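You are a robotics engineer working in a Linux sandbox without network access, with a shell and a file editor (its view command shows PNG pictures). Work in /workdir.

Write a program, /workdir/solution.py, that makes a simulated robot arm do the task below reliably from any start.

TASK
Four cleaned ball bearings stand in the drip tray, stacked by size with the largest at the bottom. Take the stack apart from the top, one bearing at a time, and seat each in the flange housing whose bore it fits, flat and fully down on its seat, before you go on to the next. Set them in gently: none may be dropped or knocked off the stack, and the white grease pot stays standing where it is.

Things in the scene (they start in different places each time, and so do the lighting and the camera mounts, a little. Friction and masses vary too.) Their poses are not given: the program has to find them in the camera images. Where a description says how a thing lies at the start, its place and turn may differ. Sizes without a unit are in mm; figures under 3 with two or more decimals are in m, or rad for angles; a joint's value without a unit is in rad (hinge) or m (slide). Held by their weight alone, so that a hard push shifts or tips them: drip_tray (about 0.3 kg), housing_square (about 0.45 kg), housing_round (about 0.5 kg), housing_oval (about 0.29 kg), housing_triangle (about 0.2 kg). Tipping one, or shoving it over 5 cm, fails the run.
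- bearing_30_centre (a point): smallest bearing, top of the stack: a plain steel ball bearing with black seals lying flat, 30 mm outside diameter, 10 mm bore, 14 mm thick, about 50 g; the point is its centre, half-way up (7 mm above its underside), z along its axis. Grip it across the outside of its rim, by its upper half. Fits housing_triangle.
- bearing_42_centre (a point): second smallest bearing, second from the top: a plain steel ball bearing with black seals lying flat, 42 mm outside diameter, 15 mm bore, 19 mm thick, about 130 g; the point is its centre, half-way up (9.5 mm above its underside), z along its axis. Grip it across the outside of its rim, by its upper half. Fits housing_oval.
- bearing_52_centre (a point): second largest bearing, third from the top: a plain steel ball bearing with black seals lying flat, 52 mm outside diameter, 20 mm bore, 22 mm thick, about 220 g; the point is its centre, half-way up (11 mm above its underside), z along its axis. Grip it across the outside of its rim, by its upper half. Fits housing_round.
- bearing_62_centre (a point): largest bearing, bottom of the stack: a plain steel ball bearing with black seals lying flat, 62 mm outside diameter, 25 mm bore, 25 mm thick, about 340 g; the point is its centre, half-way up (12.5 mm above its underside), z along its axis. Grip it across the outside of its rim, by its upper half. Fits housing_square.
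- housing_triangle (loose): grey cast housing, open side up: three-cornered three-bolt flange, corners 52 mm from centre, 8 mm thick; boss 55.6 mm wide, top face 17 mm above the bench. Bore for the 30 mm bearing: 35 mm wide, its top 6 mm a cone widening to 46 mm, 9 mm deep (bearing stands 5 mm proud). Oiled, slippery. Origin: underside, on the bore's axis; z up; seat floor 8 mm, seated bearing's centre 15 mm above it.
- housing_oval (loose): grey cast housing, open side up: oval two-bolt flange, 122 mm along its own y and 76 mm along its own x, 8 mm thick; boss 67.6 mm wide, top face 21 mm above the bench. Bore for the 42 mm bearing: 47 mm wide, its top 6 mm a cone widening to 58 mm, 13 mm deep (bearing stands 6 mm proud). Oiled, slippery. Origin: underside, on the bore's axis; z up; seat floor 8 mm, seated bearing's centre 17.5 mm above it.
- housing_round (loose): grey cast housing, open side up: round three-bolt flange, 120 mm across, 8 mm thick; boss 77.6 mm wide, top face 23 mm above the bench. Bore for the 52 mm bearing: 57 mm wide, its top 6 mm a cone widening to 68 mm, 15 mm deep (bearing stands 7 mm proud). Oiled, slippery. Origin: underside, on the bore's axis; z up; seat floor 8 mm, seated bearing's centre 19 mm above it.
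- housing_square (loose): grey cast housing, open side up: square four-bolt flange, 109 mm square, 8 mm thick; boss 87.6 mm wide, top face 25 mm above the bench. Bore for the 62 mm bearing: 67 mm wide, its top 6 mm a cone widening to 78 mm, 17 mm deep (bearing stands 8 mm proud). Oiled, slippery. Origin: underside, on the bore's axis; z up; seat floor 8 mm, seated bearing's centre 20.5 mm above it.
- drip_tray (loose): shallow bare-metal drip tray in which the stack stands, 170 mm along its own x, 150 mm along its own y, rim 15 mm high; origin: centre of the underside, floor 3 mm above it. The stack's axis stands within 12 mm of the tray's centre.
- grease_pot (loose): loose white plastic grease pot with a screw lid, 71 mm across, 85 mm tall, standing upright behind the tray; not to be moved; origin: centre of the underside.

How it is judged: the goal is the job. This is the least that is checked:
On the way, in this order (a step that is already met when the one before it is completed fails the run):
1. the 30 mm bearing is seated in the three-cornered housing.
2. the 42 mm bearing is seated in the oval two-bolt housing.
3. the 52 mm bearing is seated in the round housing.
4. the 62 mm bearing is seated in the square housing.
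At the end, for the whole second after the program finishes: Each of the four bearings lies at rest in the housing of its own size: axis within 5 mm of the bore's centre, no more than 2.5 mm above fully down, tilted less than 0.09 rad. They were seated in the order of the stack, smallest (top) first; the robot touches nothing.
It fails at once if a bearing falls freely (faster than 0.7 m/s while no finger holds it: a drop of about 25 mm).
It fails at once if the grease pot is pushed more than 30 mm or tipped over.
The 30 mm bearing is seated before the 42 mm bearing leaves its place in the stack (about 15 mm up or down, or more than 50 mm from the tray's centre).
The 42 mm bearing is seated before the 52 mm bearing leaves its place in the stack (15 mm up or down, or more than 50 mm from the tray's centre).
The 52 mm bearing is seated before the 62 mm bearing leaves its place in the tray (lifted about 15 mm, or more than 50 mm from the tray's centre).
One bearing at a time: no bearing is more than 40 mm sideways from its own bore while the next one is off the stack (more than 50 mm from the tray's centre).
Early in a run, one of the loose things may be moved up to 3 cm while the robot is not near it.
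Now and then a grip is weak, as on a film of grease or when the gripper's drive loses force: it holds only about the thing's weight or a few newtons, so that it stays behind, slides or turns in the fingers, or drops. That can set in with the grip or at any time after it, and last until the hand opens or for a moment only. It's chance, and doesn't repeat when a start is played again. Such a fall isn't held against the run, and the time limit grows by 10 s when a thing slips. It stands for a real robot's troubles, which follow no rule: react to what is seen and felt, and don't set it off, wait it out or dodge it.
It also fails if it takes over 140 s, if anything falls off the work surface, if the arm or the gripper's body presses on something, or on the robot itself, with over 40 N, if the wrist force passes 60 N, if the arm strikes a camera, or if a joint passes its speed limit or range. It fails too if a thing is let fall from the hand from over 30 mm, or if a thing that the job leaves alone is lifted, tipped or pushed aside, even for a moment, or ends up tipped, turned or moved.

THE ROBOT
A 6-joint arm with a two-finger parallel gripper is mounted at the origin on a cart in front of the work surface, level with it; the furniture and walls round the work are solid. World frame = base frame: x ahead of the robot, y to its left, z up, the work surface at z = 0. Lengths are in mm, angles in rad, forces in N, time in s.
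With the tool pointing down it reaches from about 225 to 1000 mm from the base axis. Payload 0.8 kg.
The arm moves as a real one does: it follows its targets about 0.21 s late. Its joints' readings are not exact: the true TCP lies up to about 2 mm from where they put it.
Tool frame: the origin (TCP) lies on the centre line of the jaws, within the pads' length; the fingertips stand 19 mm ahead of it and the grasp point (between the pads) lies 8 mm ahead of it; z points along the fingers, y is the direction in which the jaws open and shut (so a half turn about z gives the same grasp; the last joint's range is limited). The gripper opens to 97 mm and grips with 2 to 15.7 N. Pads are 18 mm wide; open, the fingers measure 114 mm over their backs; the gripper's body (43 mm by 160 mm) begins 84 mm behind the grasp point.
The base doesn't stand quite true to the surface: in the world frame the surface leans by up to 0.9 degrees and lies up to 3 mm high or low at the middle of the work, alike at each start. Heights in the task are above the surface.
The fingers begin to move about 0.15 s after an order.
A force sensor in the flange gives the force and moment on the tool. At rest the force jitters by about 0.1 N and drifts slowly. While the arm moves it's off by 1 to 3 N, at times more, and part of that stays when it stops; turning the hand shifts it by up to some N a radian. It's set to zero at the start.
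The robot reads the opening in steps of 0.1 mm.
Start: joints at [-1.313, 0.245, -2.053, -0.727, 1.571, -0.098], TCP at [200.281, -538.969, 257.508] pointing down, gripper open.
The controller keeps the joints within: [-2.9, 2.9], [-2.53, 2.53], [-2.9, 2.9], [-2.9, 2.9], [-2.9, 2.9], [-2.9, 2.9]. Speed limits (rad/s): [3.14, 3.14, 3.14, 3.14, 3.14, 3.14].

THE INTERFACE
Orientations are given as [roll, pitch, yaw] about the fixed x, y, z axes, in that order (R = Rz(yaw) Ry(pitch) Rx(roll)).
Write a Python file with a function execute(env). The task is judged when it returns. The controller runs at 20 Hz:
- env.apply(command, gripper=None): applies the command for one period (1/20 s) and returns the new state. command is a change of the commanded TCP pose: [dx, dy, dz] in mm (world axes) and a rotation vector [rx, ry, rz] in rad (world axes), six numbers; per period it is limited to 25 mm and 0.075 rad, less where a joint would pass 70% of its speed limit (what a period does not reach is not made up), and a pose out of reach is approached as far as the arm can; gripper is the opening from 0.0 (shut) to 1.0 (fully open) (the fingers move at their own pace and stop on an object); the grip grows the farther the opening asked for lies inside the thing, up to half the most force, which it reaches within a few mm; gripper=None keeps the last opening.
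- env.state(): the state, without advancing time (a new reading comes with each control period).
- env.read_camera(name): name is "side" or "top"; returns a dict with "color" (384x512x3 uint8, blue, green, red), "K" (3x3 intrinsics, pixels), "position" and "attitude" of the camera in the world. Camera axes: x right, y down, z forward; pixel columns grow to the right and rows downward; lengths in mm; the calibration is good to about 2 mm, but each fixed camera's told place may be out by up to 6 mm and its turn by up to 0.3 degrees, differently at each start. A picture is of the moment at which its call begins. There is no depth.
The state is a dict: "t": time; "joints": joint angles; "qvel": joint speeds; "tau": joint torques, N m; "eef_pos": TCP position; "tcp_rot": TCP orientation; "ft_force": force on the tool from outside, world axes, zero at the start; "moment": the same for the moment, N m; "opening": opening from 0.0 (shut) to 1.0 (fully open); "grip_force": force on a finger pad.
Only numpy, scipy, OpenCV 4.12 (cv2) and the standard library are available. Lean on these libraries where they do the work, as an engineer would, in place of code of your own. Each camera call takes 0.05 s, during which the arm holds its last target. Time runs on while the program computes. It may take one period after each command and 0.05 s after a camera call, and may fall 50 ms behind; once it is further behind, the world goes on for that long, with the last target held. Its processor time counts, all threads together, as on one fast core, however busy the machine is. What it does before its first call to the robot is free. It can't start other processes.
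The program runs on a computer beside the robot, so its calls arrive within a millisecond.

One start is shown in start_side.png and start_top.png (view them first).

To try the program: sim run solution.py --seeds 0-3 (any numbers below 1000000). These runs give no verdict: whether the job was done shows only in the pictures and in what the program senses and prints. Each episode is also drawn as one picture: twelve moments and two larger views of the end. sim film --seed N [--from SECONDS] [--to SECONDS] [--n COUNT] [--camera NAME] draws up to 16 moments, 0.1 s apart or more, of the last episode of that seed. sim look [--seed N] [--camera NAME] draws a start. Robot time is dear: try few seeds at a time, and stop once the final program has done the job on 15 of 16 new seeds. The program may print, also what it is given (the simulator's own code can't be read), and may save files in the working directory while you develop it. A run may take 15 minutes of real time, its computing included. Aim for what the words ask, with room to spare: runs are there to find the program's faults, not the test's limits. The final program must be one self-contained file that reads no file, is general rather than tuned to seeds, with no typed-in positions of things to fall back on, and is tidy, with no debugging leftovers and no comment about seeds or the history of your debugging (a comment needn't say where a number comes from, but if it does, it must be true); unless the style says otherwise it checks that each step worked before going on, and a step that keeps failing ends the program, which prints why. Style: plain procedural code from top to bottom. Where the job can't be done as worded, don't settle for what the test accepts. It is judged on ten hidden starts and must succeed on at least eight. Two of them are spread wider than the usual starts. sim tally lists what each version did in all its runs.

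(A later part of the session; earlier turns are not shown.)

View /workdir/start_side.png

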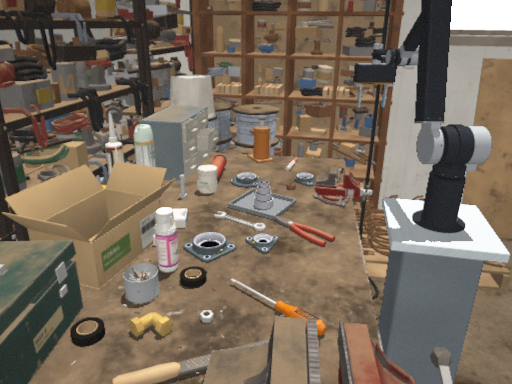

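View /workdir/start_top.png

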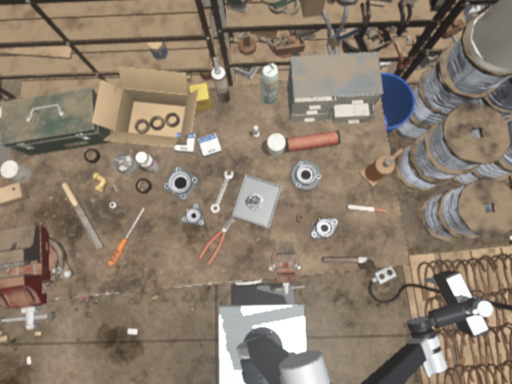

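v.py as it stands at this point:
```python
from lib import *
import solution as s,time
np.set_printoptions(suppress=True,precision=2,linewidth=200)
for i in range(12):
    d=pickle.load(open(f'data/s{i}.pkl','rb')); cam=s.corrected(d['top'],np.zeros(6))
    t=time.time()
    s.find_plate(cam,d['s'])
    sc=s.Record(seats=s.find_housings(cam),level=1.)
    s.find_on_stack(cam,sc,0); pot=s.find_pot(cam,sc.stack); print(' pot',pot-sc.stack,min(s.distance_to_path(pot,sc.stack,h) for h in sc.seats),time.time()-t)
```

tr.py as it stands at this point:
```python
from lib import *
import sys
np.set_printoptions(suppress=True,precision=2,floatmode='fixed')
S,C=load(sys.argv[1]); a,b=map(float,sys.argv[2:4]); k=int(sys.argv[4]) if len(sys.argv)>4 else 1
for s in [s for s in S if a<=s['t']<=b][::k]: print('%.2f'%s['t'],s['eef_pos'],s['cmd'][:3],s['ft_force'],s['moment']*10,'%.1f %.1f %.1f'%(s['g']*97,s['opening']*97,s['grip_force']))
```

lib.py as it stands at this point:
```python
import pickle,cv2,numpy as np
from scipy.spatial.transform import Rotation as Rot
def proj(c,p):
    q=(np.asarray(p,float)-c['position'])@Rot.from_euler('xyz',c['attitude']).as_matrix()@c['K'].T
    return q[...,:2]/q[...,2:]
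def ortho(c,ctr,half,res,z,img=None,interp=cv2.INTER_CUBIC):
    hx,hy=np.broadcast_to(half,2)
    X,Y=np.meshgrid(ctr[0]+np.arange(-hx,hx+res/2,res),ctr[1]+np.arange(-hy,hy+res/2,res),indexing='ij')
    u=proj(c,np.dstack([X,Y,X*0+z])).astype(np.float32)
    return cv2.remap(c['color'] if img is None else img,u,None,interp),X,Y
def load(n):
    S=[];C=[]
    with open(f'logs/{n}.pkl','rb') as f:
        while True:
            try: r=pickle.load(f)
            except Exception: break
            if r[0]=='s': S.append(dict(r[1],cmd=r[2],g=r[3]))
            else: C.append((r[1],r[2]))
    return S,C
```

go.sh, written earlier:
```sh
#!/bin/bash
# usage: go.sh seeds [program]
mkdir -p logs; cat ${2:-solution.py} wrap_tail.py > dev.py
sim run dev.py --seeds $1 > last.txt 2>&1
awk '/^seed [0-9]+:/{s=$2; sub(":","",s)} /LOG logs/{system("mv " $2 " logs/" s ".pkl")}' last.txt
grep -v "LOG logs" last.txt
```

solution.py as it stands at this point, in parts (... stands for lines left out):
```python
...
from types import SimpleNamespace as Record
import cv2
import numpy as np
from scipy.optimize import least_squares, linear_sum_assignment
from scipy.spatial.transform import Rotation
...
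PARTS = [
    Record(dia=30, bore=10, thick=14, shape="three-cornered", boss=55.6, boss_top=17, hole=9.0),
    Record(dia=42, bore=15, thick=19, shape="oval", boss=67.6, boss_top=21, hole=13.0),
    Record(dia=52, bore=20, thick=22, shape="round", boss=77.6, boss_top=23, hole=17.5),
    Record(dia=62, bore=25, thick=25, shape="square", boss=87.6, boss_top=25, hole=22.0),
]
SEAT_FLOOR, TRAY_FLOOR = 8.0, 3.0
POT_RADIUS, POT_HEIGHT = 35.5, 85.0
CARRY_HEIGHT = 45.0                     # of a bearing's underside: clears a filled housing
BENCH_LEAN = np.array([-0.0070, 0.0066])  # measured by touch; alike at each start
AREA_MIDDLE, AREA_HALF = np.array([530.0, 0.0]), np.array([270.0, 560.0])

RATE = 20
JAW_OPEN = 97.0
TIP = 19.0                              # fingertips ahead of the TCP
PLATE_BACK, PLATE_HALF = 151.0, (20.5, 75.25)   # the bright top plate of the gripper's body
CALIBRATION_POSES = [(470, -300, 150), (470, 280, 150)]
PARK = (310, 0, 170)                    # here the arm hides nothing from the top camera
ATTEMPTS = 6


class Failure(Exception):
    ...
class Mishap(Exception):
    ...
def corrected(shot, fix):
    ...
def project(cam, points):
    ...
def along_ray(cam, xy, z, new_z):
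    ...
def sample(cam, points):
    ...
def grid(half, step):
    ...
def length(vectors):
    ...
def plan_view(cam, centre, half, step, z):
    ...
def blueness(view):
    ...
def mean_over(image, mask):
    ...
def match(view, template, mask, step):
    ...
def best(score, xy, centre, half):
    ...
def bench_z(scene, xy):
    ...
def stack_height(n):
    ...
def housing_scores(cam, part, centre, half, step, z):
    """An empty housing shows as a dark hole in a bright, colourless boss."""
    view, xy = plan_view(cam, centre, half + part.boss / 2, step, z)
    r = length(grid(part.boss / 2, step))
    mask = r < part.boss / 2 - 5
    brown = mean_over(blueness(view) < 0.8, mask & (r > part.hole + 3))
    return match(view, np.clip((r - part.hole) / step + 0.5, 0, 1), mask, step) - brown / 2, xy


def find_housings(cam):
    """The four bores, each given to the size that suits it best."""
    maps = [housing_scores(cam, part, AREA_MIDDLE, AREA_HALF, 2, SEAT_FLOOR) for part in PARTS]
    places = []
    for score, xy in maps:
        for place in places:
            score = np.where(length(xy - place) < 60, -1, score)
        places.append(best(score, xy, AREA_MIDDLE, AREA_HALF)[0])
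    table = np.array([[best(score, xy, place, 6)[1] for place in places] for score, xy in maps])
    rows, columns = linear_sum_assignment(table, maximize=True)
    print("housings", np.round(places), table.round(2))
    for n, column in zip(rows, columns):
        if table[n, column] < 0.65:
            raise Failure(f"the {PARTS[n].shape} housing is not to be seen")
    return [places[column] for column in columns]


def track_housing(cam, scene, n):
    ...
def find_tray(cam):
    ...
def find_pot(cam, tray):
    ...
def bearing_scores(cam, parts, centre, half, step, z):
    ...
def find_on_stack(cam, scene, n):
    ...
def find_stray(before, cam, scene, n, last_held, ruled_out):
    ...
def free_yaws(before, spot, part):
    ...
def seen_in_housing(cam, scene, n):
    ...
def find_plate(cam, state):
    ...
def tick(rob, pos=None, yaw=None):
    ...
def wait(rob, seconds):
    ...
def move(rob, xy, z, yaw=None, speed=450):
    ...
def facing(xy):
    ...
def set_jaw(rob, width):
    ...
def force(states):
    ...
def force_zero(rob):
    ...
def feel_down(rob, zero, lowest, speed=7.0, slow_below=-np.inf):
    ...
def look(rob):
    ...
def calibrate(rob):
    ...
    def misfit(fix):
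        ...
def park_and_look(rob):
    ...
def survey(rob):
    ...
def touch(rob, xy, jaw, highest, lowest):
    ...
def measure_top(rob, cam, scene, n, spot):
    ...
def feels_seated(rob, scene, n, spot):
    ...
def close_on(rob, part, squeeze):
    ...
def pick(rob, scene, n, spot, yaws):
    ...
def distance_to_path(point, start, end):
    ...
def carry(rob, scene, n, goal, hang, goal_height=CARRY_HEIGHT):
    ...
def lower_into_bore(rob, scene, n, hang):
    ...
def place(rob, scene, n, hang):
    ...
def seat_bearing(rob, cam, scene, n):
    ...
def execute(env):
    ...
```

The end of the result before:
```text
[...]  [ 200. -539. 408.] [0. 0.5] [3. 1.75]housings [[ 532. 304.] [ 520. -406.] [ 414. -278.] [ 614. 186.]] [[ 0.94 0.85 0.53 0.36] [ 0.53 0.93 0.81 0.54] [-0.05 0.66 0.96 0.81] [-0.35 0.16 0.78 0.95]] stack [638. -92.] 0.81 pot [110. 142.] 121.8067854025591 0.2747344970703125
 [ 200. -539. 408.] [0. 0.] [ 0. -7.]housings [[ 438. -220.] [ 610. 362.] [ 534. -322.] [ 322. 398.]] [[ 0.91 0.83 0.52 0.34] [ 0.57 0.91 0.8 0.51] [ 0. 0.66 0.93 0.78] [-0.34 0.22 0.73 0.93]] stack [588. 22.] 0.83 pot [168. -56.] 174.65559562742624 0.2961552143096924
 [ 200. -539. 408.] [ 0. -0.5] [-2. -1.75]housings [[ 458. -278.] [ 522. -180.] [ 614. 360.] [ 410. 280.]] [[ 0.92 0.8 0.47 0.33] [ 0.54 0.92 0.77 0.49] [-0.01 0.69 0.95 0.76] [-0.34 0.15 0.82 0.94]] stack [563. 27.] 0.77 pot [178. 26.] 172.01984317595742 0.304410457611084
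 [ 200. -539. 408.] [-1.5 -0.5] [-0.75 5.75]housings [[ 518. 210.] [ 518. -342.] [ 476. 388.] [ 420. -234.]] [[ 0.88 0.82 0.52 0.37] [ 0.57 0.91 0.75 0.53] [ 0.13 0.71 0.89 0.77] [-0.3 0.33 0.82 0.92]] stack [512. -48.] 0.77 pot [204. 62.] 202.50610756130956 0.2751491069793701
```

```bash
cd /workdir; python3 - <<'E'
s=open('solution.py').read()
old=s[s.index("    places = []\n    for score, xy in maps:"):s.index("    table = np.array(")]
s=s.replace(old,"""    score, xy = np.max([score for score, _ in maps], axis=0), maps[0][1]
    places = []
    for _ in range(7):
        places.append(best(score, xy, AREA_MIDDLE, AREA_HALF)[0])
        score[length(xy - places[-1]) < 60] = -1
""").replace('np.round(places), table.round(2))','table[rows, columns].round(2), np.delete(table, columns, 1).max(1).round(2))')
open('solution.py','w').write(s)
E
python3 v.py | grep housings; ./go.sh 2-7 | sed 's/np.float64//g' | awk '/^seed|The|Stopped|peaks/{printf "\n%s\n",$0;next}{gsub(/ +/," ");printf "%s |",$0}'
```

```text

seed 2: stopped at 6.75 s: the program stopped with an error, or used up its computing time (6.75 s)

  peaks (forces smoothed over 0.04 s; joint_speed as a share of its limit): {'wrist_N': 0.91, 'joint_speed': 0.29}
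    ValueError: setting an array element with a sequence. The requested array has an inhomogeneous shape after 1 dimensions. The detected shape was (4,) + inhomogeneous part.
 plate [ 200. -539. 408.] [-0.5 0. ] [ 1.75 -3.5 ] | plate [ 470. -301. 302.] [0.5 0.5] [ 0.25 -1.75] | plate [470. 280. 301.] [2.5 2.5] [ 1.25 -1.25] | plate [310. 0. 321.] [ 0.5 -0.5] [0.25 0.25] |
seed 3: stopped at 6.75 s: the program stopped with an error, or used up its computing time (6.75 s)

  peaks (forces smoothed over 0.04 s; joint_speed as a share of its limit): {'wrist_N': 0.91, 'joint_speed': 0.29}
    ValueError: setting an array element with a sequence. The requested array has an inhomogeneous shape after 1 dimensions. The detected shape was (4,) + inhomogeneous part.
 plate [ 200. -539. 408.] [0. 0.5] [7. 1.25] | plate [ 470. -301. 302.] [2. 1.5] [-1. -1.75] | plate [470. 280. 301.] [2. 1.] [-0.5 -0.5] | plate [310. 0. 321.] [3. 2.5] [ 0.5 -0.25] |
seed 4: stopped at 6.75 s: the program stopped with an error, or used up its computing time (6.75 s)

  peaks (forces smoothed over 0.04 s; joint_speed as a share of its limit): {'wrist_N': 0.91, 'joint_speed': 0.29}
    ValueError: setting an array element with a sequence. The requested array has an inhomogeneous shape after 1 dimensions. The detected shape was (4,) + inhomogeneous part.
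 plate [ 200. -539. 408.] [ 0. -0.5] [-6.5 3.25] | plate [ 470. -301. 302.] [1. 1.] [0. 0.5] | plate [470. 280. 301.] [1.5 1. ] [-0.25 1.5 ] | plate [310. 0. 321.] [1. 1.] [0.5 0. ] |
seed 5: stopped at 6.75 s: the program stopped with an error, or used up its computing time (6.75 s)

  peaks (forces smoothed over 0.04 s; joint_speed as a share of its limit): {'wrist_N': 0.91, 'joint_speed': 0.29}
    ValueError: setting an array element with a sequence. The requested array has an inhomogeneous shape after 1 dimensions. The detected shape was (4,) + inhomogeneous part.
 plate [ 200. -539. 408.] [ 0. -0.5] [-2.5 -0.25] | plate [ 470. -301. 302.] [2. 1.5] [0. 0.25] | plate [470. 280. 301.] [1. 0.5] [-0.5 1.25] | plate [310. 0. 321.] [2. 0.5] [ 0.5 -0.25] |
seed 6: stopped at 6.75 s: the program stopped with an error, or used up its computing time (6.75 s)

  peaks (forces smoothed over 0.04 s; joint_speed as a share of its limit): {'wrist_N': 0.91, 'joint_speed': 0.29}
    ValueError: setting an array element with a sequence. The requested array has an inhomogeneous shape after 1 dimensions. The detected shape was (4,) + inhomogeneous part.
 plate [ 200. -539. 408.] [-0.5 0. ] [4.75 0. ] | plate [ 470. -301. 302.] [0.5 0.5] [-1.25 -1.75] | plate [470. 280. 301.] [0.5 0. ] [-0.75 -1.5 ] | plate [310. 0. 321.] [ 0. -1.] [ 0. -0.5] |
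seed 7: stopped at 6.75 s: the program stopped with an error, or used up its computing time (6.75 s)

  peaks (forces smoothed over 0.04 s; joint_speed as a share of its limit): {'wrist_N': 0.91, 'joint_speed': 0.29}
    ValueError: setting an array element with a sequence. The requested array has an inhomogeneous shape after 1 dimensions. The detected shape was (4,) + inhomogeneous part.
 plate [ 200. -539. 408.] [-0.5 -1.5] [ 1.25 -2.25] | plate [ 470. -301. 302.] [ 0.5 -0.5] [-0.75 -0.75] | plate [470. 280. 301.] [1. 0.5] [-1.5 -1.25] | plate [310. 0. 321.] [1. 0.] [0. 0.] |
seed 2 drawn, picture: /workdir/pics/film_22_2.png

seed 3 drawn, picture: /workdir/pics/film_22_3.png

seed 4 drawn, picture: /workdir/pics/film_22_4.png

seed 5 drawn, picture: /workdir/pics/film_22_5.png

seed 6 drawn, picture: /workdir/pics/film_22_6.png

seed 7 drawn, picture: /workdir/pics/film_22_7.png
6 run |
Traceback (most recent call last):
  File "/workdir/v.py", line 8, in <module>
    sc=s.Record(seats=s.find_housings(cam),level=1.)
                      ~~~~~~~~~~~~~~~^^^^^
  File "/workdir/solution.py", line 128, in find_housings
    score, xy = np.max([score for score, _ in maps], axis=0), maps[0][1]
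                ~~~~~~^^^^^^^^^^^^^^^^^^^^^^^^^^^^^^^^^^^^^^
ValueError: setting an array element with a sequence. The requested array has an inhomogeneous shape after 1 dimensions. The detected shape was (4,) + inhomogeneous part.
```

```bash
cd /workdir; python3 - <<'E'
s=open('solution.py').read()
s=s.replace("plan_view(cam, centre, half + part.boss / 2, step, z)","plan_view(cam, centre, half + 44, step, z)").replace("(20.5, 75.25)","(21.0, 75.5)")
open('solution.py','w').write(s)
E
cat > fmt.sh <<'E'
sed 's/np.float64//g' | grep -v -e drawn -e plate -e printed: | awk '/^seed|The|Stopped|peaks/{printf "\n%s\n",$0;next}{gsub(/ +/," ");printf "%s |",$0}' | grep -v '^$'
E
python3 v.py | grep housings && ./go.sh 2-6 | sh fmt.sh
```

```text
housings [0.91 0.91 0.96 0.95] [0.68 0.52 0.62 0.54]
housings [0.92 0.94 0.94 0.92] [0.65 0.51 0.64 0.68]
housings [0.91 0.82 0.93 0.86] [0.79 0.4  0.53 0.66]
housings [0.9  0.9  0.91 0.93] [0.66 0.5  0.71 0.81]
housings [0.93 0.93 0.94 0.95] [0.61 0.57 0.76 0.82]
housings [0.91 0.92 0.94 0.93] [0.53 0.67 0.74 0.73]
housings [0.89 0.9  0.93 0.92] [0.79 0.54 0.63 0.55]
housings [0.9  0.91 0.92 0.92] [0.85 0.57 0.69 0.66]
housings [0.94 0.93 0.96 0.95] [0.87 0.59 0.71 0.7 ]
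housings [0.91 0.91 0.93 0.93] [0.87 0.55 0.62 0.68]
housings [0.92 0.92 0.95 0.94] [0.77 0.55 0.7  0.72]
housings [0.88 0.91 0.89 0.92] [0.37 0.44 0.58 0.52]
seed 2: ran (97.37 s, 0.38 s of it while the program computed)
  peaks (forces smoothed over 0.04 s; joint_speed as a share of its limit): {'wrist_N': 8.11, 'joint_speed': 0.42}
 housings [0.91 0.82 0.93 0.86] [0.79 0.39 0.53 0.67] | stack [625. 86.] 0.76 | pot [769. 14.] | housing [ 627. -252.] 0.92 | top 82.26652574567603 | grip 29.1 7.8 | housing [ 627.5 -252. ] 0.92 | grip 29.0 7.8 | contact [ 627.5 -252. ] 0.02 [-0.4 0.4 2.9] | seen [-0.5 0.5] 0.28 | housing [ 627.5 -254. ] 0.71 | stray [ 627.5 -254. ] 1.35 | clutter [6.2 6.5 6.8 7. 7.4 8.1 8.8 8.9 8.7 7.9 6.7 6.1] | top 21.992219071850485 | proud 5.015352681022897 | seen [-2. 0.] 0.37 |
    The 30 mm bearing is seated in the three-cornered housing (42 s).
 stack [624. 88.] 0.52 | ring [623. 87.] 0.62 | pot [769. 15.] | housing [604. 369.] 0.82 | grip 41.1 7.9 | housing [604. 369.] 0.83 | grip 41.3 7.9 | contact [604. 369.] 0.21 [-0.5 -0.7 4.1] | seen [-0.5 -0.5] 0.56 |
    The 42 mm bearing is seated in the oval housing (60 s).
 stack [624. 88.] 0.59 | ring [624. 88.] 0.72 | pot [768. 14.] | housing [ 442. -199.] 0.93 | grip 51.1 7.9 | housing [ 442. -199.5] 0.88 | grip 51.5 7.8 | contact [ 442. -199.5] 0.39 [-0.8 0.5 5.2] | seen [-0.5 1. ] 0.67 |
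    The 52 mm bearing is seated in the round housing (78 s).
 stack [623. 88.] 0.83 | ring [623. 88.] 0.83 | pot [769. 14.] | housing [466.5 319.5] 0.86 | grip 61.6 7.8 | housing [466.5 319.5] 0.86 | grip 61.5 7.8 | contact [466.5 319.5] 0.34 [-0.5 0.1 5.1] | seen [0. 0.5] 0.61 |
    The 62 mm bearing is seated in the square housing (96 s).
seed 3: ran (97.21 s, 0.41 s of it while the program computed)
  peaks (forces smoothed over 0.04 s; joint_speed as a share of its limit): {'wrist_N': 9.15, 'joint_speed': 0.45}
 housings [0.9 0.9 0.91 0.93] [0.66 0.51 0.71 0.81] | stack [526. -94.] 0.84 | pot [720. -34.] | housing [543. 398.5] 0.91 | top 82.36564997238422 | grip 29.6 1.7 | housing [543. 399.] 0.91 | grip 28.9 7.8 | contact [543. 399.] 0.04 [-0.5 -0.4 4.1] | seen [-3.5 0. ] 0.38 |
    The 30 mm bearing is seated in the three-cornered housing (28 s).
 stack [526. -94.] 0.79 | ring [525.5 -93.5] 0.73 | pot [719.5 -35.5] | housing [ 511. -382.5] 0.91 | grip 41.1 7.8 | housing [ 511. -382.5] 0.91 | grip 41.1 7.8 | contact [ 511. -382.5] -0.14 [0.1 0.5 3.3] | seen [0. 0.5] 0.58 |
    The 42 mm bearing is seated in the oval housing (46 s).
 stack [525. -94.] 0.82 | ring [525. -94.] 0.82 | pot [721. -34.] | housing [370. 264.5] 0.91 | grip 51.3 7.8 | housing [370. 264.5] 0.91 | grip 51.5 7.9 | contact [370. 264.5] 0.39 [-0.7 -0.2 7.1] | seen [-2. -0.5] 0.63 |
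    The 52 mm bearing is seated in the round housing (64 s).
 stack [527. -94.] 0.85 | ring [526.5 -94. ] 0.85 | pot [720.5 -34. ] | housing [ 617. -281.5] 0.94 | grip 61.1 7.8 | housing [ 617. -281.5] 0.94 | grip 61.6 7.8 | contact [ 617. -281.5] 2.99 [-1.1 0.1 4.5] | housing [ 629. -287.5] 0.32 | stray [ 617. -281.5] 1.45 | clutter [6.8 6.1 5.3 4.7 4.9 5.3 6.4 7.6 8. 7.6 7.8 7.8] | top 32.78772221088003 | proud 8.001337609350308 | seen [-1. 0.5] 0.72 |
    The 62 mm bearing is seated in the square housing (96 s).
seed 4: ran (96.32 s, 0.47 s of it while the program computed)
  peaks (forces smoothed over 0.04 s; joint_speed as a share of its limit): {'wrist_N': 9.27, 'joint_speed': 0.42}
 housings [0.92 0.93 0.94 0.95] [0.66 0.57 0.76 0.81] | stack [521. -23.] 0.84 | pot [735. 7.] | housing [ 421. -189.] 0.93 | top 82.39058598682341 | grip 29.1 7.8 | housing [ 421.5 -189.5] 0.93 | grip 29.0 7.8 | contact [ 421.5 -189.5] 0.15 [ 0.1 -0.1 5.7] | seen [-2.5 1. ] 0.29 | housing [ 419.5 -189.5] 0.76 | stray [ 419.5 -189.5] 1.47 | clutter [6.3 6.1 5.6 5.8 6.6 7.3 7.4 7.6 7.6 6.8 6.5 6.4] | top 22.128311581489896 | proud 5.145605544589003 | seen [-2.5 2. ] 0.35 |
    The 30 mm bearing is seated in the three-cornered housing (41 s).
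 stack [521. -23.] 0.81 | ring [520.5 -23.5] 0.74 | pot [736.5 6.5] | housing [381.5 234. ] 0.93 | grip 41.3 7.8 | housing [381.5 234. ] 0.94 | grip 41.3 7.9 | contact [381.5 234. ] 0.37 [-0.8 0.1 5.4] | seen [-3. 0.5] 0.59 |
    The 42 mm bearing is seated in the oval housing (58 s).
 stack [521. -23.] 0.84 | ring [520.5 -23. ] 0.85 | pot [736.5 7. ] | housing [584. 356.5] 0.94 | grip 51.4 7.8 | housing [584. 356.5] 0.94 | grip 51.4 7.8 | contact [584. 356.5] 0.01 [-0.4 -0.4 3.9] | seen [-1. -1.] 0.67 |
    The 52 mm bearing is seated in the round housing (77 s).
 stack [521. -22.] 0.88 | ring [521. -22.] 0.88 | pot [735. 6.] | housing [ 593. -287.5] 0.95 | grip 61.6 7.8 | housing [ 593. -287.5] 0.95 | grip 61.5 7.8 | contact [ 593. -287.5] -0.27 [-0.4 -0.3 4. ] | seen [-1. 0.5] 0.69 |
    The 62 mm bearing is seated in the square housing (95 s).
seed 5: ran (97.02 s, 0.28 s of it while the program computed)
  peaks (forces smoothed over 0.04 s; joint_speed as a share of its limit): {'wrist_N': 13.12, 'joint_speed': 0.42}
 housings [0.91 0.93 0.95 0.92] [0.84 0.67 0.74 0.73] | stack [571. -19.] 0.81 | pot [749. 29.] | housing [ 681. -213.5] 0.92 | top 82.31118301672579 | grip 29.0 7.8 | housing [ 681. -213.5] 0.92 | grip 29.1 7.8 | contact [ 681. -213.5] -0.29 [-1.7 -0.1 3.9] | seen [0.5 1.5] 0.34 | housing [ 679. -213.] 0.65 | stray [ 683. -213.5] 1.5 | clutter [7. 6.8 6.7 5.7 6.1 6.7 7. 7.5 7.8 8.4 8.3 7.4] | top 21.73981053738786 | proud -0.04963051501900395 |
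    The 30 mm bearing, at 40.1 s: a finger came down on something.
 housing [ 659.5 -221. ] 0.64 | stray [ 664.5 -220.5] 1.49 | clutter [ 7.2 10. 11.5 12.3 11.1 10.2 9.7 8.3 7.7 6.7 6.4 6.9] | top 21.82848723164692 | housing [ 704. -237.5] 0.46 | grip 29.5 3.3 |
    The 30 mm bearing, at 55.0 s: it slipped from the fingers.
 housing [ 661.5 -216. ] 0.66 | stray [ 661.9965382 -217.23192315] 1.47 | clutter [ 9.3 11.6 13.1 12.6 10.5 10.1 8.8 8.3 7.3 5.9 5.9 7. ] | top 21.793857363642793 |
    The 30 mm bearing, at 67.8 s: a finger came down on something.
 housing [ 655.5 -198.5] 0.63 | stray [ 690.4965382 -226.23192315] 1.33 | clutter [10.2 8.2 6.1 5.5 5.3 5.4 5.4 7.1 9.8 10.6 11.5 11. ] | top None |
    The 30 mm bearing, at 80.1 s: the fingertips met nothing where it was seen.
 housing [ 655.5 -198.5] 0.63 | stray [ 690.9965382 -226.23192315] 1.42 | clutter [10.2 8.2 6.1 5.4 5.3 5.4 5.4 7.1 9.8 10.5 11.4 11. ] | top None |
    The 30 mm bearing, at 92.6 s: the fingertips met nothing where it was seen.
 housing [ 655.5 -198.5] 0.63 | stray [ 690.9965382 -226.23192315] 1.42 |
    Stopped: the 30 mm bearing is not seated after 6 attempts.
seed 6: ran (81.65 s, 0.3 s of it while the program computed)
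  peaks (forces smoothed over 0.04 s; joint_speed as a share of its limit): {'wrist_N': 10.53, 'joint_speed': 0.43}
 housings [0.9 0.9 0.93 0.92] [0.79 0.54 0.63 0.55] | stack [662. -97.] 0.84 | pot [754. 55.] | housing [ 421.5 -199. ] 0.91 | top 82.13747307503944 | grip 29.0 7.9 | housing [ 421.5 -199. ] 0.91 | grip 29.4 3.9 | contact [ 421.5 -199. ] 0.07 [-0.6 -0.1 4.8] | seen [-2. 1.] 0.35 |
    The 30 mm bearing is seated in the three-cornered housing (27 s).
 stack [662. -97.] 0.7 | ring [661.5 -96. ] 0.58 | pot [753.5 56. ] | housing [627.5 265. ] 0.9 | grip 41.3 7.8 | housing [627.5 265. ] 0.9 | grip 41.1 7.8 | contact [627.5 265. ] -0.25 [ 0.1 -0.8 4.3] | seen [-3. 2.5] 0.51 |
    The 42 mm bearing is seated in the oval housing (45 s).
 stack [664. -97.] 0.65 | ring [663.5 -96.5] 0.75 | pot [753.5 55.5] | housing [464.5 216. ] 0.93 | grip 51.1 7.9 | housing [464.5 216. ] 0.93 | grip 51.4 7.9 | contact [464.5 216. ] 0.6 [-0.2 -0.3 5.8] | seen [-1. 0.5] 0.64 |
    The 52 mm bearing is seated in the round housing (63 s).
 stack [665. -96.] 0.8 | ring [665. -95.5] 0.81 | pot [753. 54.5] | housing [ 594. -269.] 0.92 | grip 61.5 7.9 | housing [ 594. -269.] 0.93 | grip 61.6 7.9 | contact [ 594. -269.] 0.08 [-0.2 -0.3 4.6] | seen [0.5 0. ] 0.69 |
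    The 62 mm bearing is seated in the square housing (80 s).
5 run |
```

```bash
cd /workdir; python3 tr.py 5 22 26 2 | cut -c1-140; echo; python3 tr.py 5 34.5 42 2; sim film --seed 5 --from 24 --to 60 --n 12 --camera side
```

```bash
cd /workdir; cat > v.py <<'E'
from lib import *
S,C=load(5)
r=[]
for q,c in C:
    if abs(q['eef_pos'][0]-310)<5:
        im=ortho(c,(675,-215),70,.5,15)[0]; cv2.putText(im,'%.0f'%q['t'],(5,20),0,.7,(0,0,255),2); r.append(im)
r=r[:8]
cv2.imwrite('pics/z.png',np.vstack([np.hstack(r[:4]),np.hstack(r[4:])]))
E
python3 v.py
```

View /workdir/pics/z.png

```text
22.02 [ 680.70 -213.69   47.33] [ 0.00  0.00 -0.50] [-1.35 -2.39 -0.06] [-1.44  0.94  0.88] 18.5 29.1 7.8
22.12 [ 680.69 -213.67   46.33] [ 0.00  0.00 -0.50] [-1.61 -1.80 -0.55] [-1.14  0.98  0.68] 18.5 29.1 7.8
22.23 [ 680.67 -213.67   45.33] [ 0.00  0.00 -0.50] [-1.23 -1.80 -0.52] [-1.23  0.89  0.82] 18.5 29.1 7.8
22.32 [ 680.64 -213.67   44.32] [ 0.00  0.00 -0.50] [-1.21 -1.84 -0.15] [-1.20  0.86  0.69] 18.5 29.1 7.8
22.43 [ 680.62 -213.66   43.31] [ 0.00  0.00 -0.50] [-1.24 -1.99  0.38] [-1.10  0.87  0.78] 18.5 29.1 7.8
22.52 [ 680.60 -213.64   42.31] [ 0.00  0.00 -0.50] [-1.85 -2.46 -0.21] [-1.18  1.25  1.04] 18.5 29.1 7.8
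22.62 [ 680.57 -213.64   41.28] [ 0.00  0.00 -0.50] [-1.85 -2.20 -0.09] [-1.05  1.23  0.98] 18.5 29.1 7.8
22.73 [ 680.54 -213.62   40.27] [ 0.00  0.00 -0.50] [-1.54 -1.78  0.04] [-1.09  0.82  0.87] 18.5 29.1 7.8
22.82 [ 680.81 -213.73   39.44] [ 0.00  0.00 -0.50] [-1.58 -1.90 -0.28] [-1.11  0.96  0.86] 18.5 29.1 7.8
22.93 [ 681.06 -213.83   38.64] [ 0.00  0.00 -0.50] [-1.76 -2.40 -0.34] [-1.60  0.84  0.89] 18.5 29.1 7.8
23.02 [ 681.02 -213.81   37.61] [ 0.00  0.00 -0.25] [-1.55 -2.08 -0.06] [-1.34  1.10  1.08] 18.5 29.1 7.8
23.12 [ 680.96 -213.79   36.62] [ 0.00  0.00 -0.25] [-1.89 -2.18 -0.62] [-1.47  1.01  0.95] 18.5 29.1 7.8
23.23 [ 680.93 -213.78   35.89] [ 0.00  0.00 -0.25] [-1.66 -2.28 -0.10] [-1.43  0.97  1.04] 18.5 29.1 7.8
23.32 [ 680.91 -213.78   35.31] [ 0.00  0.00 -0.25] [-1.92 -2.07 -0.51] [-1.29  1.03  1.04] 18.5 29.1 7.8
23.43 [ 680.89 -213.77   34.78] [ 0.00  0.00 -0.25] [-1.65 -2.29 -0.09] [-1.17  1.07  0.80] 18.5 29.1 7.8
23.52 [ 680.87 -213.76   34.26] [ 0.00  0.00 -0.25] [-1.92 -2.07  0.04] [-1.25  1.22  1.11] 18.5 29.1 7.8
23.62 [ 681.06 -213.84   34.07] [ 0.00  0.00 -0.25] [-2.15 -2.25  1.75] [-1.30  1.71  1.04] 18.5 29.1 7.9
23.73 [ 681.25 -213.91   34.02] [0.00 0.00 2.01] [-2.59 -2.51  3.84] [-1.38  2.00  1.07] 18.5 29.1 7.9
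23.82 [ 681.28 -213.93   34.02] [0.00 0.00 0.00] [-2.41 -2.16  4.52] [-1.38  2.23  1.02] 18.5 29.1 7.9
23.93 [ 681.28 -213.93   34.01] [0.00 0.00 0.00] [-2.16 -2.47  4.30] [-1.50  2.11  1.03] 18.5 29.1 7.9
24.02 [ 681.28 -213.93   34.01] [0.00 0.00 0.00] [-2.34 -2.79  4.27] [-1.42  1.98  1.07] 38.0 29.1 7.9
24.12 [ 680.89 -213.82   33.62] [0.00 0.00 0.00] [-2.84 -3.78  2.20] [-2.15  2.15  1.21] 38.0 32.3 1.5
24.23 [ 680.90 -213.79   33.64] [0.00 0.00 0.00] [-2.26 -2.94  2.29] [-1.82  1.37  1.16] 38.0 37.3 1.0
24.32 [ 680.90 -213.80   33.65] [0.00 0.00 0.34] [-1.93 -2.95  2.09] [-1.75  1.31  1.17] 38.0 38.0 0.8
24.43 [ 680.87 -213.78   33.64] [0.00 0.00 1.28] [-1.62 -2.98  3.05] [-2.01  0.59  1.19] 38.0 38.0 1.3
24.52 [ 680.78 -213.72   33.59] [0.00 0.00 1.47] [-1.13 -3.16  5.39] [-1.33 -0.54  0.81] 38.0 38.0 2.5
24.62 [ 679.87 -213.35   33.74] [0.00 0.00 0.91] [-1.89 -2.45 -0.76] [-1.62  1.29  0.96] 38.0 38.0 0.0
24.73 [ 680.12 -213.45   36.33] [0.00 0.00 1.54] [-1.73 -2.64 -0.86] [-1.52  0.97  0.84] 38.0 38.0 0.0
24.82 [ 680.55 -213.63   39.88] [0.00 0.00 6.55] [-0.91 -2.40 -0.61] [-1.62  0.66  0.86] 38.0 38.0 0.0
24.93 [ 680.68 -213.68   45.73] [0.00 0.00 9.55] [-1.82 -2.12 -1.12] [-1.53  1.01  1.03] 38.0 38.0 0.0
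25.02 [ 680.75 -213.72   57.25] [ 0.00  0.00 10.55] [-1.06 -2.34 -0.20] [-1.20  0.93  0.88] 38.0 38.0 0.0
25.12 [ 680.45 -213.58   73.87] [0.00 0.00 9.55] [-0.92 -2.77  1.17] [-1.34  0.82  0.83] 38.0 38.0 0.0
25.23 [ 679.30 -213.12   92.01] [0.00 0.00 6.55] [-1.74 -2.97 -0.32] [-1.73  1.03  0.87] 38.0 38.0 0.0
25.32 [ 679.08 -213.03  109.69] [0.00 0.00 1.54] [-1.28 -1.68 -0.18] [-1.23  1.16  0.88] 38.0 38.0 0.0
25.43 [ 679.81 -213.32  123.53] [-3.76  2.16  0.36] [-1.21 -1.47  0.17] [-1.38  0.79  0.86] 12.0 38.0 0.0
25.52 [ 679.77 -213.32  131.35] [-8.14  4.68  0.79] [-1.48 -2.12 -0.89] [-1.54  1.14  0.99] 12.0 34.8 0.0
25.62 [ 674.22 -211.08  135.63] [-11.79   6.78   1.14] [-1.03 -2.58  0.51] [-1.51  0.77  0.88] 12.0 21.9 0.0
25.73 [ 658.89 -204.78  136.85] [-14.71   8.47   1.43] [-0.31 -1.87  0.27] [-1.89  0.59  1.04] 12.0 13.3 0.0
25.82 [ 637.89 -193.71  139.07] [-16.90   9.73   1.64] [-1.01 -2.84  0.36] [-1.30  0.49  0.65] 12.0 12.2 0.0
25.93 [ 611.41 -178.31  141.96] [-18.36  10.57   1.78] [-1.86 -1.80  0.85] [-1.20  0.78  0.84] 12.0 12.0 0.0

34.52 [ 681.97 -212.60   38.91] [ 0.00  0.00 -0.35] [-0.01 -0.49  0.12] [-0.27 -0.01 -0.08] 12.0 12.0 0.0
34.62 [ 682.22 -212.71   38.61] [ 0.00  0.00 -0.35] [-0.20 -0.39  2.97] [-0.02  0.87 -0.06] 12.0 12.0 1.2
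34.73 [ 682.47 -212.82   38.57] [0.00 0.00 2.29] [-0.92  0.03  5.86] [0.38 2.10 0.01] 12.0 12.0 2.9
34.83 [ 682.54 -212.84   38.56] [0.00 0.00 0.52] [-0.96 -0.18  6.27] [0.27 2.10 0.02] 12.0 12.0 3.1
34.92 [ 682.54 -212.84   38.56] [0.00 0.00 1.48] [-0.96 -0.14  6.16] [0.35 1.88 0.02] 12.0 12.0 3.1
35.02 [ 682.52 -212.84   38.56] [0.00 0.00 0.52] [-0.47 -0.44  6.35] [-0.12  1.25  0.16] 12.0 12.0 3.2
35.12 [ 682.42 -212.80   38.52] [0.00 0.00 0.00] [ 1.00 -0.79  9.08] [-1.08 -1.48  0.02] 12.0 12.0 4.5
35.23 [ 681.96 -212.61   38.56] [-0.58  0.35 -0.65] [ 0.51 -0.70  5.45] [-1.06 -0.92 -0.07] 12.0 12.0 2.9
35.33 [ 681.85 -212.57   38.56] [0.00 0.00 0.00] [ 0.71 -0.95  5.02] [-1.17 -0.96 -0.00] 45.0 12.0 2.7
35.42 [ 681.86 -212.56   38.55] [0.00 0.00 0.00] [ 0.57 -0.75  5.17] [-1.09 -0.96  0.01] 45.0 12.0 2.7
35.52 [ 681.87 -212.46   38.54] [0.00 0.00 0.00] [1.26 0.38 4.74] [ 0.67 -1.64 -0.17] 45.0 21.1 2.4
35.62 [ 681.86 -212.53   38.56] [0.00 0.00 0.00] [ 0.62 -0.04  5.56] [ 0.05 -0.36 -0.23] 45.0 35.3 2.8
35.73 [ 681.87 -212.53   38.56] [0.00 0.00 0.00] [0.87 0.15 6.12] [ 0.21 -0.09  0.03] 45.0 43.8 2.9
35.83 [ 681.87 -212.52   38.56] [0.00 0.00 0.00] [ 0.69 -0.16  5.58] [ 0.16 -0.26  0.10] 45.0 44.8 2.9
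35.92 [ 681.87 -212.53   38.56] [0.00 0.00 0.00] [0.66 0.28 5.75] [-0.03 -0.34 -0.01] 45.0 44.9 2.9
36.02 [ 681.88 -212.52   38.57] [0.00 0.00 0.00] [0.81 0.28 5.58] [ 0.08 -0.20  0.15] 45.0 44.9 2.9
36.12 [ 681.88 -212.53   38.57] [0.00 0.00 0.00] [0.72 0.28 5.65] [-0.04 -0.43  0.04] 45.0 44.9 2.9
36.23 [ 681.88 -212.52   38.57] [0.00 0.00 0.00] [0.95 0.14 5.68] [ 0.09 -0.46  0.15] 45.0 44.9 2.9
36.33 [ 681.88 -212.52   38.56] [0.00 0.00 0.00] [0.89 0.08 5.91] [ 0.27 -0.43  0.09] 45.0 44.9 2.9
36.42 [ 681.88 -212.52   38.56] [0.00 0.00 0.00] [0.79 0.07 5.88] [ 0.24 -0.27  0.14] 45.0 44.9 2.9
36.52 [ 681.87 -212.52   38.56] [ 0.00  0.00 -0.35] [0.86 0.14 5.59] [ 0.11 -0.36 -0.05] 45.0 44.9 2.9
36.62 [ 681.87 -212.52   38.56] [ 0.00  0.00 -0.35] [0.75 0.27 5.95] [ 0.09 -0.54 -0.10] 45.0 44.9 2.9
36.73 [ 681.88 -212.53   38.56] [ 0.00  0.00 -0.35] [0.73 0.47 5.67] [ 0.27 -0.36  0.06] 45.0 44.9 2.9
36.83 [ 681.94 -212.52   38.59] [ 0.00  0.00 -0.35] [0.27 0.37 4.58] [ 0.67  0.41 -0.18] 45.0 44.9 2.4
36.92 [ 681.95 -212.54   38.60] [ 0.00  0.00 -0.35] [0.59 0.30 4.12] [ 0.63  0.10 -0.05] 45.0 44.9 2.1
37.02 [ 681.85 -212.53   38.60] [ 0.00  0.00 -0.35] [ 0.50 -0.05  5.27] [-0.47 -0.36  0.22] 45.0 44.9 2.7
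37.12 [ 681.86 -212.52   38.62] [ 0.00  0.00 -0.35] [0.43 0.16 4.50] [ 0.07 -0.07  0.17] 45.0 44.9 2.5
37.23 [ 681.85 -212.53   38.63] [ 0.00  0.00 -0.35] [ 0.53 -0.38  4.73] [-0.22 -0.10  0.07] 45.0 44.9 2.4
37.33 [ 681.83 -212.52   38.64] [ 0.00  0.00 -0.35] [ 0.42 -0.25  4.75] [-0.43 -0.10  0.09] 45.0 44.9 2.5
37.42 [ 681.83 -212.52   38.66] [ 0.00  0.00 -0.35] [ 0.22 -0.03  4.75] [-0.04  0.10  0.05] 45.0 44.9 2.4
37.52 [ 681.81 -212.51   38.67] [ 0.00  0.00 -0.35] [ 0.28 -0.26  4.86] [-0.15  0.09 -0.06] 45.0 44.9 2.4
37.62 [ 681.81 -212.50   38.68] [ 0.00  0.00 -0.35] [ 0.27 -0.25  4.41] [-0.22  0.27 -0.01] 45.0 44.9 2.3
37.73 [ 682.14 -212.70   38.63] [0.00 0.00 4.75] [-0.97  0.07 10.13] [-0.48  4.67 -0.31] 45.0 45.1 5.2
37.83 [ 682.17 -212.73   38.64] [0.00 0.00 0.52] [-0.64 -0.05  9.72] [-0.60  4.20 -0.34] 45.0 45.1 5.1
37.92 [ 682.14 -212.72   38.62] [0.00 0.00 1.48] [-0.18 -0.11 10.19] [-1.05  3.72 -0.10] 45.0 45.1 5.3
38.02 [ 681.88 -212.68   38.59] [0.00 0.00 0.52] [ 1.53 -0.90  9.83] [-2.57 -0.22  0.21] 45.0 44.9 4.9
38.12 [ 680.97 -212.25   38.60] [0.00 0.00 0.00] [ 0.32 -0.66  4.48] [-0.94 -0.32  0.15] 45.0 44.9 2.1
38.23 [ 680.15 -211.92   38.59] [ 0.00  0.00 -0.67] [ 0.16 -1.09  2.05] [-1.10 -0.54 -0.05] 45.0 44.9 1.0
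38.33 [ 679.03 -211.47   38.66] [0.00 0.00 0.00] [-0.17 -0.91 -0.36] [-0.49  0.35 -0.01] 50.0 45.1 0.0
38.42 [ 679.13 -211.50   39.41] [0.00 0.00 0.00] [ 0.12 -0.88 -0.48] [-0.79 -0.13 -0.15] 50.0 45.1 0.0
38.52 [ 679.38 -211.60   40.29] [0.00 0.00 0.00] [-0.11 -1.04 -0.19] [-0.48  0.04 -0.11] 50.0 49.2 0.0
38.62 [ 679.55 -211.67   40.96] [0.00 0.00 0.00] [-0.15 -1.12 -0.21] [-0.93  0.29 -0.00] 50.0 49.9 0.0
38.73 [ 679.66 -211.72   41.36] [0.00 0.00 0.00] [-0.38 -0.90 -0.23] [-0.53  0.29 -0.03] 50.0 50.0 0.0
38.83 [ 679.71 -211.73   41.55] [0.00 0.00 0.00] [-0.37 -1.02 -0.54] [-0.75  0.38  0.10] 50.0 50.0 0.0
38.92 [ 679.73 -211.74   41.64] [0.00 0.00 0.00] [-0.52 -0.82 -0.40] [-0.61  0.03 -0.16] 50.0 50.0 0.0
39.02 [ 679.74 -211.75   41.68] [0.00 0.00 0.00] [-0.32 -0.89 -0.38] [-0.65  0.20 -0.05] 50.0 50.0 0.0
39.12 [ 679.75 -211.75   41.70] [0.00 0.00 0.00] [-0.05 -0.93 -0.42] [-0.85  0.11 -0.05] 50.0 50.0 0.0
39.23 [ 679.75 -211.75   41.70] [0.00 0.00 0.00] [-0.34 -0.50 -0.20] [-0.69  0.20 -0.08] 50.0 50.0 0.0
39.33 [ 679.75 -211.75   41.70] [ 0.00  0.00 -0.70] [-0.16 -0.81 -0.44] [-0.73  0.26 -0.15] 50.0 50.0 0.0
39.42 [ 679.75 -211.75   41.70] [ 0.00  0.00 -0.70] [-0.17 -0.67 -0.24] [-0.57  0.09  0.05] 50.0 50.0 0.0
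39.52 [ 680.08 -211.89   41.97] [ 0.00  0.00 -0.70] [ 0.11 -0.80 -0.30] [-0.69  0.08 -0.01] 50.0 50.0 0.0
39.62 [ 681.11 -212.30   42.76] [ 0.00  0.00 -0.70] [-0.16 -0.28 -0.53] [-0.55  0.38  0.23] 50.0 50.0 0.0
39.73 [ 681.96 -212.64   43.41] [ 0.00  0.00 -0.70] [-0.37 -0.58  0.21] [-0.34  0.25  0.04] 50.0 50.0 0.0
39.83 [ 682.15 -212.71   42.08] [ 0.00  0.00 -0.70] [-0.40 -0.13 -0.29] [-0.39  0.13 -0.16] 50.0 50.0 0.0
39.92 [ 681.65 -212.51   39.01] [ 0.00  0.00 -0.10] [-0.23 -0.82  0.77] [-0.38  0.32 -0.00] 50.0 50.0 0.0
40.02 [ 683.08 -213.14   38.72] [0.00 0.00 4.89] [-0.84 -0.21  7.64] [-0.50  3.65 -0.12] 50.0 50.0 3.6
40.12 [ 683.34 -213.23   38.75] [0.00 0.00 0.34] [-1.29 -0.29  6.38] [-0.62  3.29  0.07] 50.0 50.0 3.1
40.23 [ 683.29 -213.23   38.72] [0.00 0.00 1.28] [-0.64 -0.51  7.10] [-1.26  2.52  0.13] 50.0 50.0 3.3
40.33 [ 683.22 -213.24   38.67] [0.00 0.00 1.47] [ 0.25 -1.15  8.23] [-2.32  1.45  0.37] 50.0 50.0 3.9
40.42 [ 682.35 -212.80   38.73] [0.00 0.00 0.91] [-0.27 -1.31  1.57] [-0.61  0.02 -0.11] 50.0 50.0 0.4
40.52 [ 681.92 -212.63   40.53] [0.00 0.00 1.71] [ 0.63 -0.80 -0.33] [-0.44 -0.28 -0.32] 50.0 50.0 0.0
40.62 [ 682.24 -212.75   44.43] [0.00 0.00 7.15] [0.15 0.33 0.07] [-0.24 -0.11 -0.07] 50.0 50.0 0.0
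40.73 [ 682.30 -212.78   51.16] [ 0.00  0.00 10.17] [-0.18 -0.17 -0.75] [-0.41  0.46  0.15] 50.0 50.0 0.0
40.83 [ 682.21 -212.74   63.82] [ 0.00  0.00 10.78] [-0.23 -0.71  1.01] [0.20 0.23 0.09] 50.0 50.0 0.0
40.92 [ 681.64 -212.51   81.34] [0.00 0.00 8.96] [ 0.33 -0.49  0.51] [-0.16  0.12  0.06] 50.0 50.0 0.0
41.02 [ 680.18 -211.92   99.53] [0.00 0.00 4.73] [-0.37 -1.83 -0.38] [-0.40  0.21 -0.10] 50.0 50.0 0.0
41.12 [ 678.60 -211.28  115.08] [-1.29  0.74  0.13] [-0.53 -0.09  0.97] [-0.09  0.12 -0.12] 12.0 50.0 0.0
41.23 [ 678.97 -211.44  126.23] [-6.04  3.45  0.59] [-0.47 -0.99 -0.48] [-0.46  0.09 -0.01] 12.0 50.0 0.0
41.33 [ 678.34 -211.20  133.63] [-10.06   5.74   0.98] [ 0.42 -0.99  1.15] [-0.29 -0.56 -0.08] 12.0 40.8 0.0
41.42 [ 667.73 -206.20  136.00] [-13.35   7.62   1.29] [-0.13  0.01 -0.00] [-0.07 -0.28 -0.15] 12.0 26.6 0.0
41.52 [ 649.89 -196.20  137.70] [-15.91   9.08   1.54] [ 0.93 -2.12  0.34] [-0.41 -0.47 -0.17] 12.0 14.6 0.0
41.62 [ 626.16 -182.45  140.29] [-17.74  10.12   1.72] [-1.27 -1.64  0.54] [-0.71 -0.09 -0.16] 12.0 12.3 0.0
41.73 [ 597.14 -165.53  143.41] [-18.83  10.74   1.83] [-0.10 -1.07  1.04] [-0.54 -0.15  0.13] 12.0 12.0 0.0
41.83 [ 563.99 -146.22  146.88] [-19.20  10.95   1.86] [-0.25 -1.26  0.49] [-0.74  0.41  0.13] 12.0 12.0 0.0
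41.92 [ 528.12 -125.34  150.60] [-18.83  10.74   1.83] [ 0.47 -1.46  1.38] [-0.48  0.40  0.24] 12.0 12.0 0.0
picture: /workdir/pics/part_0_5.png
```

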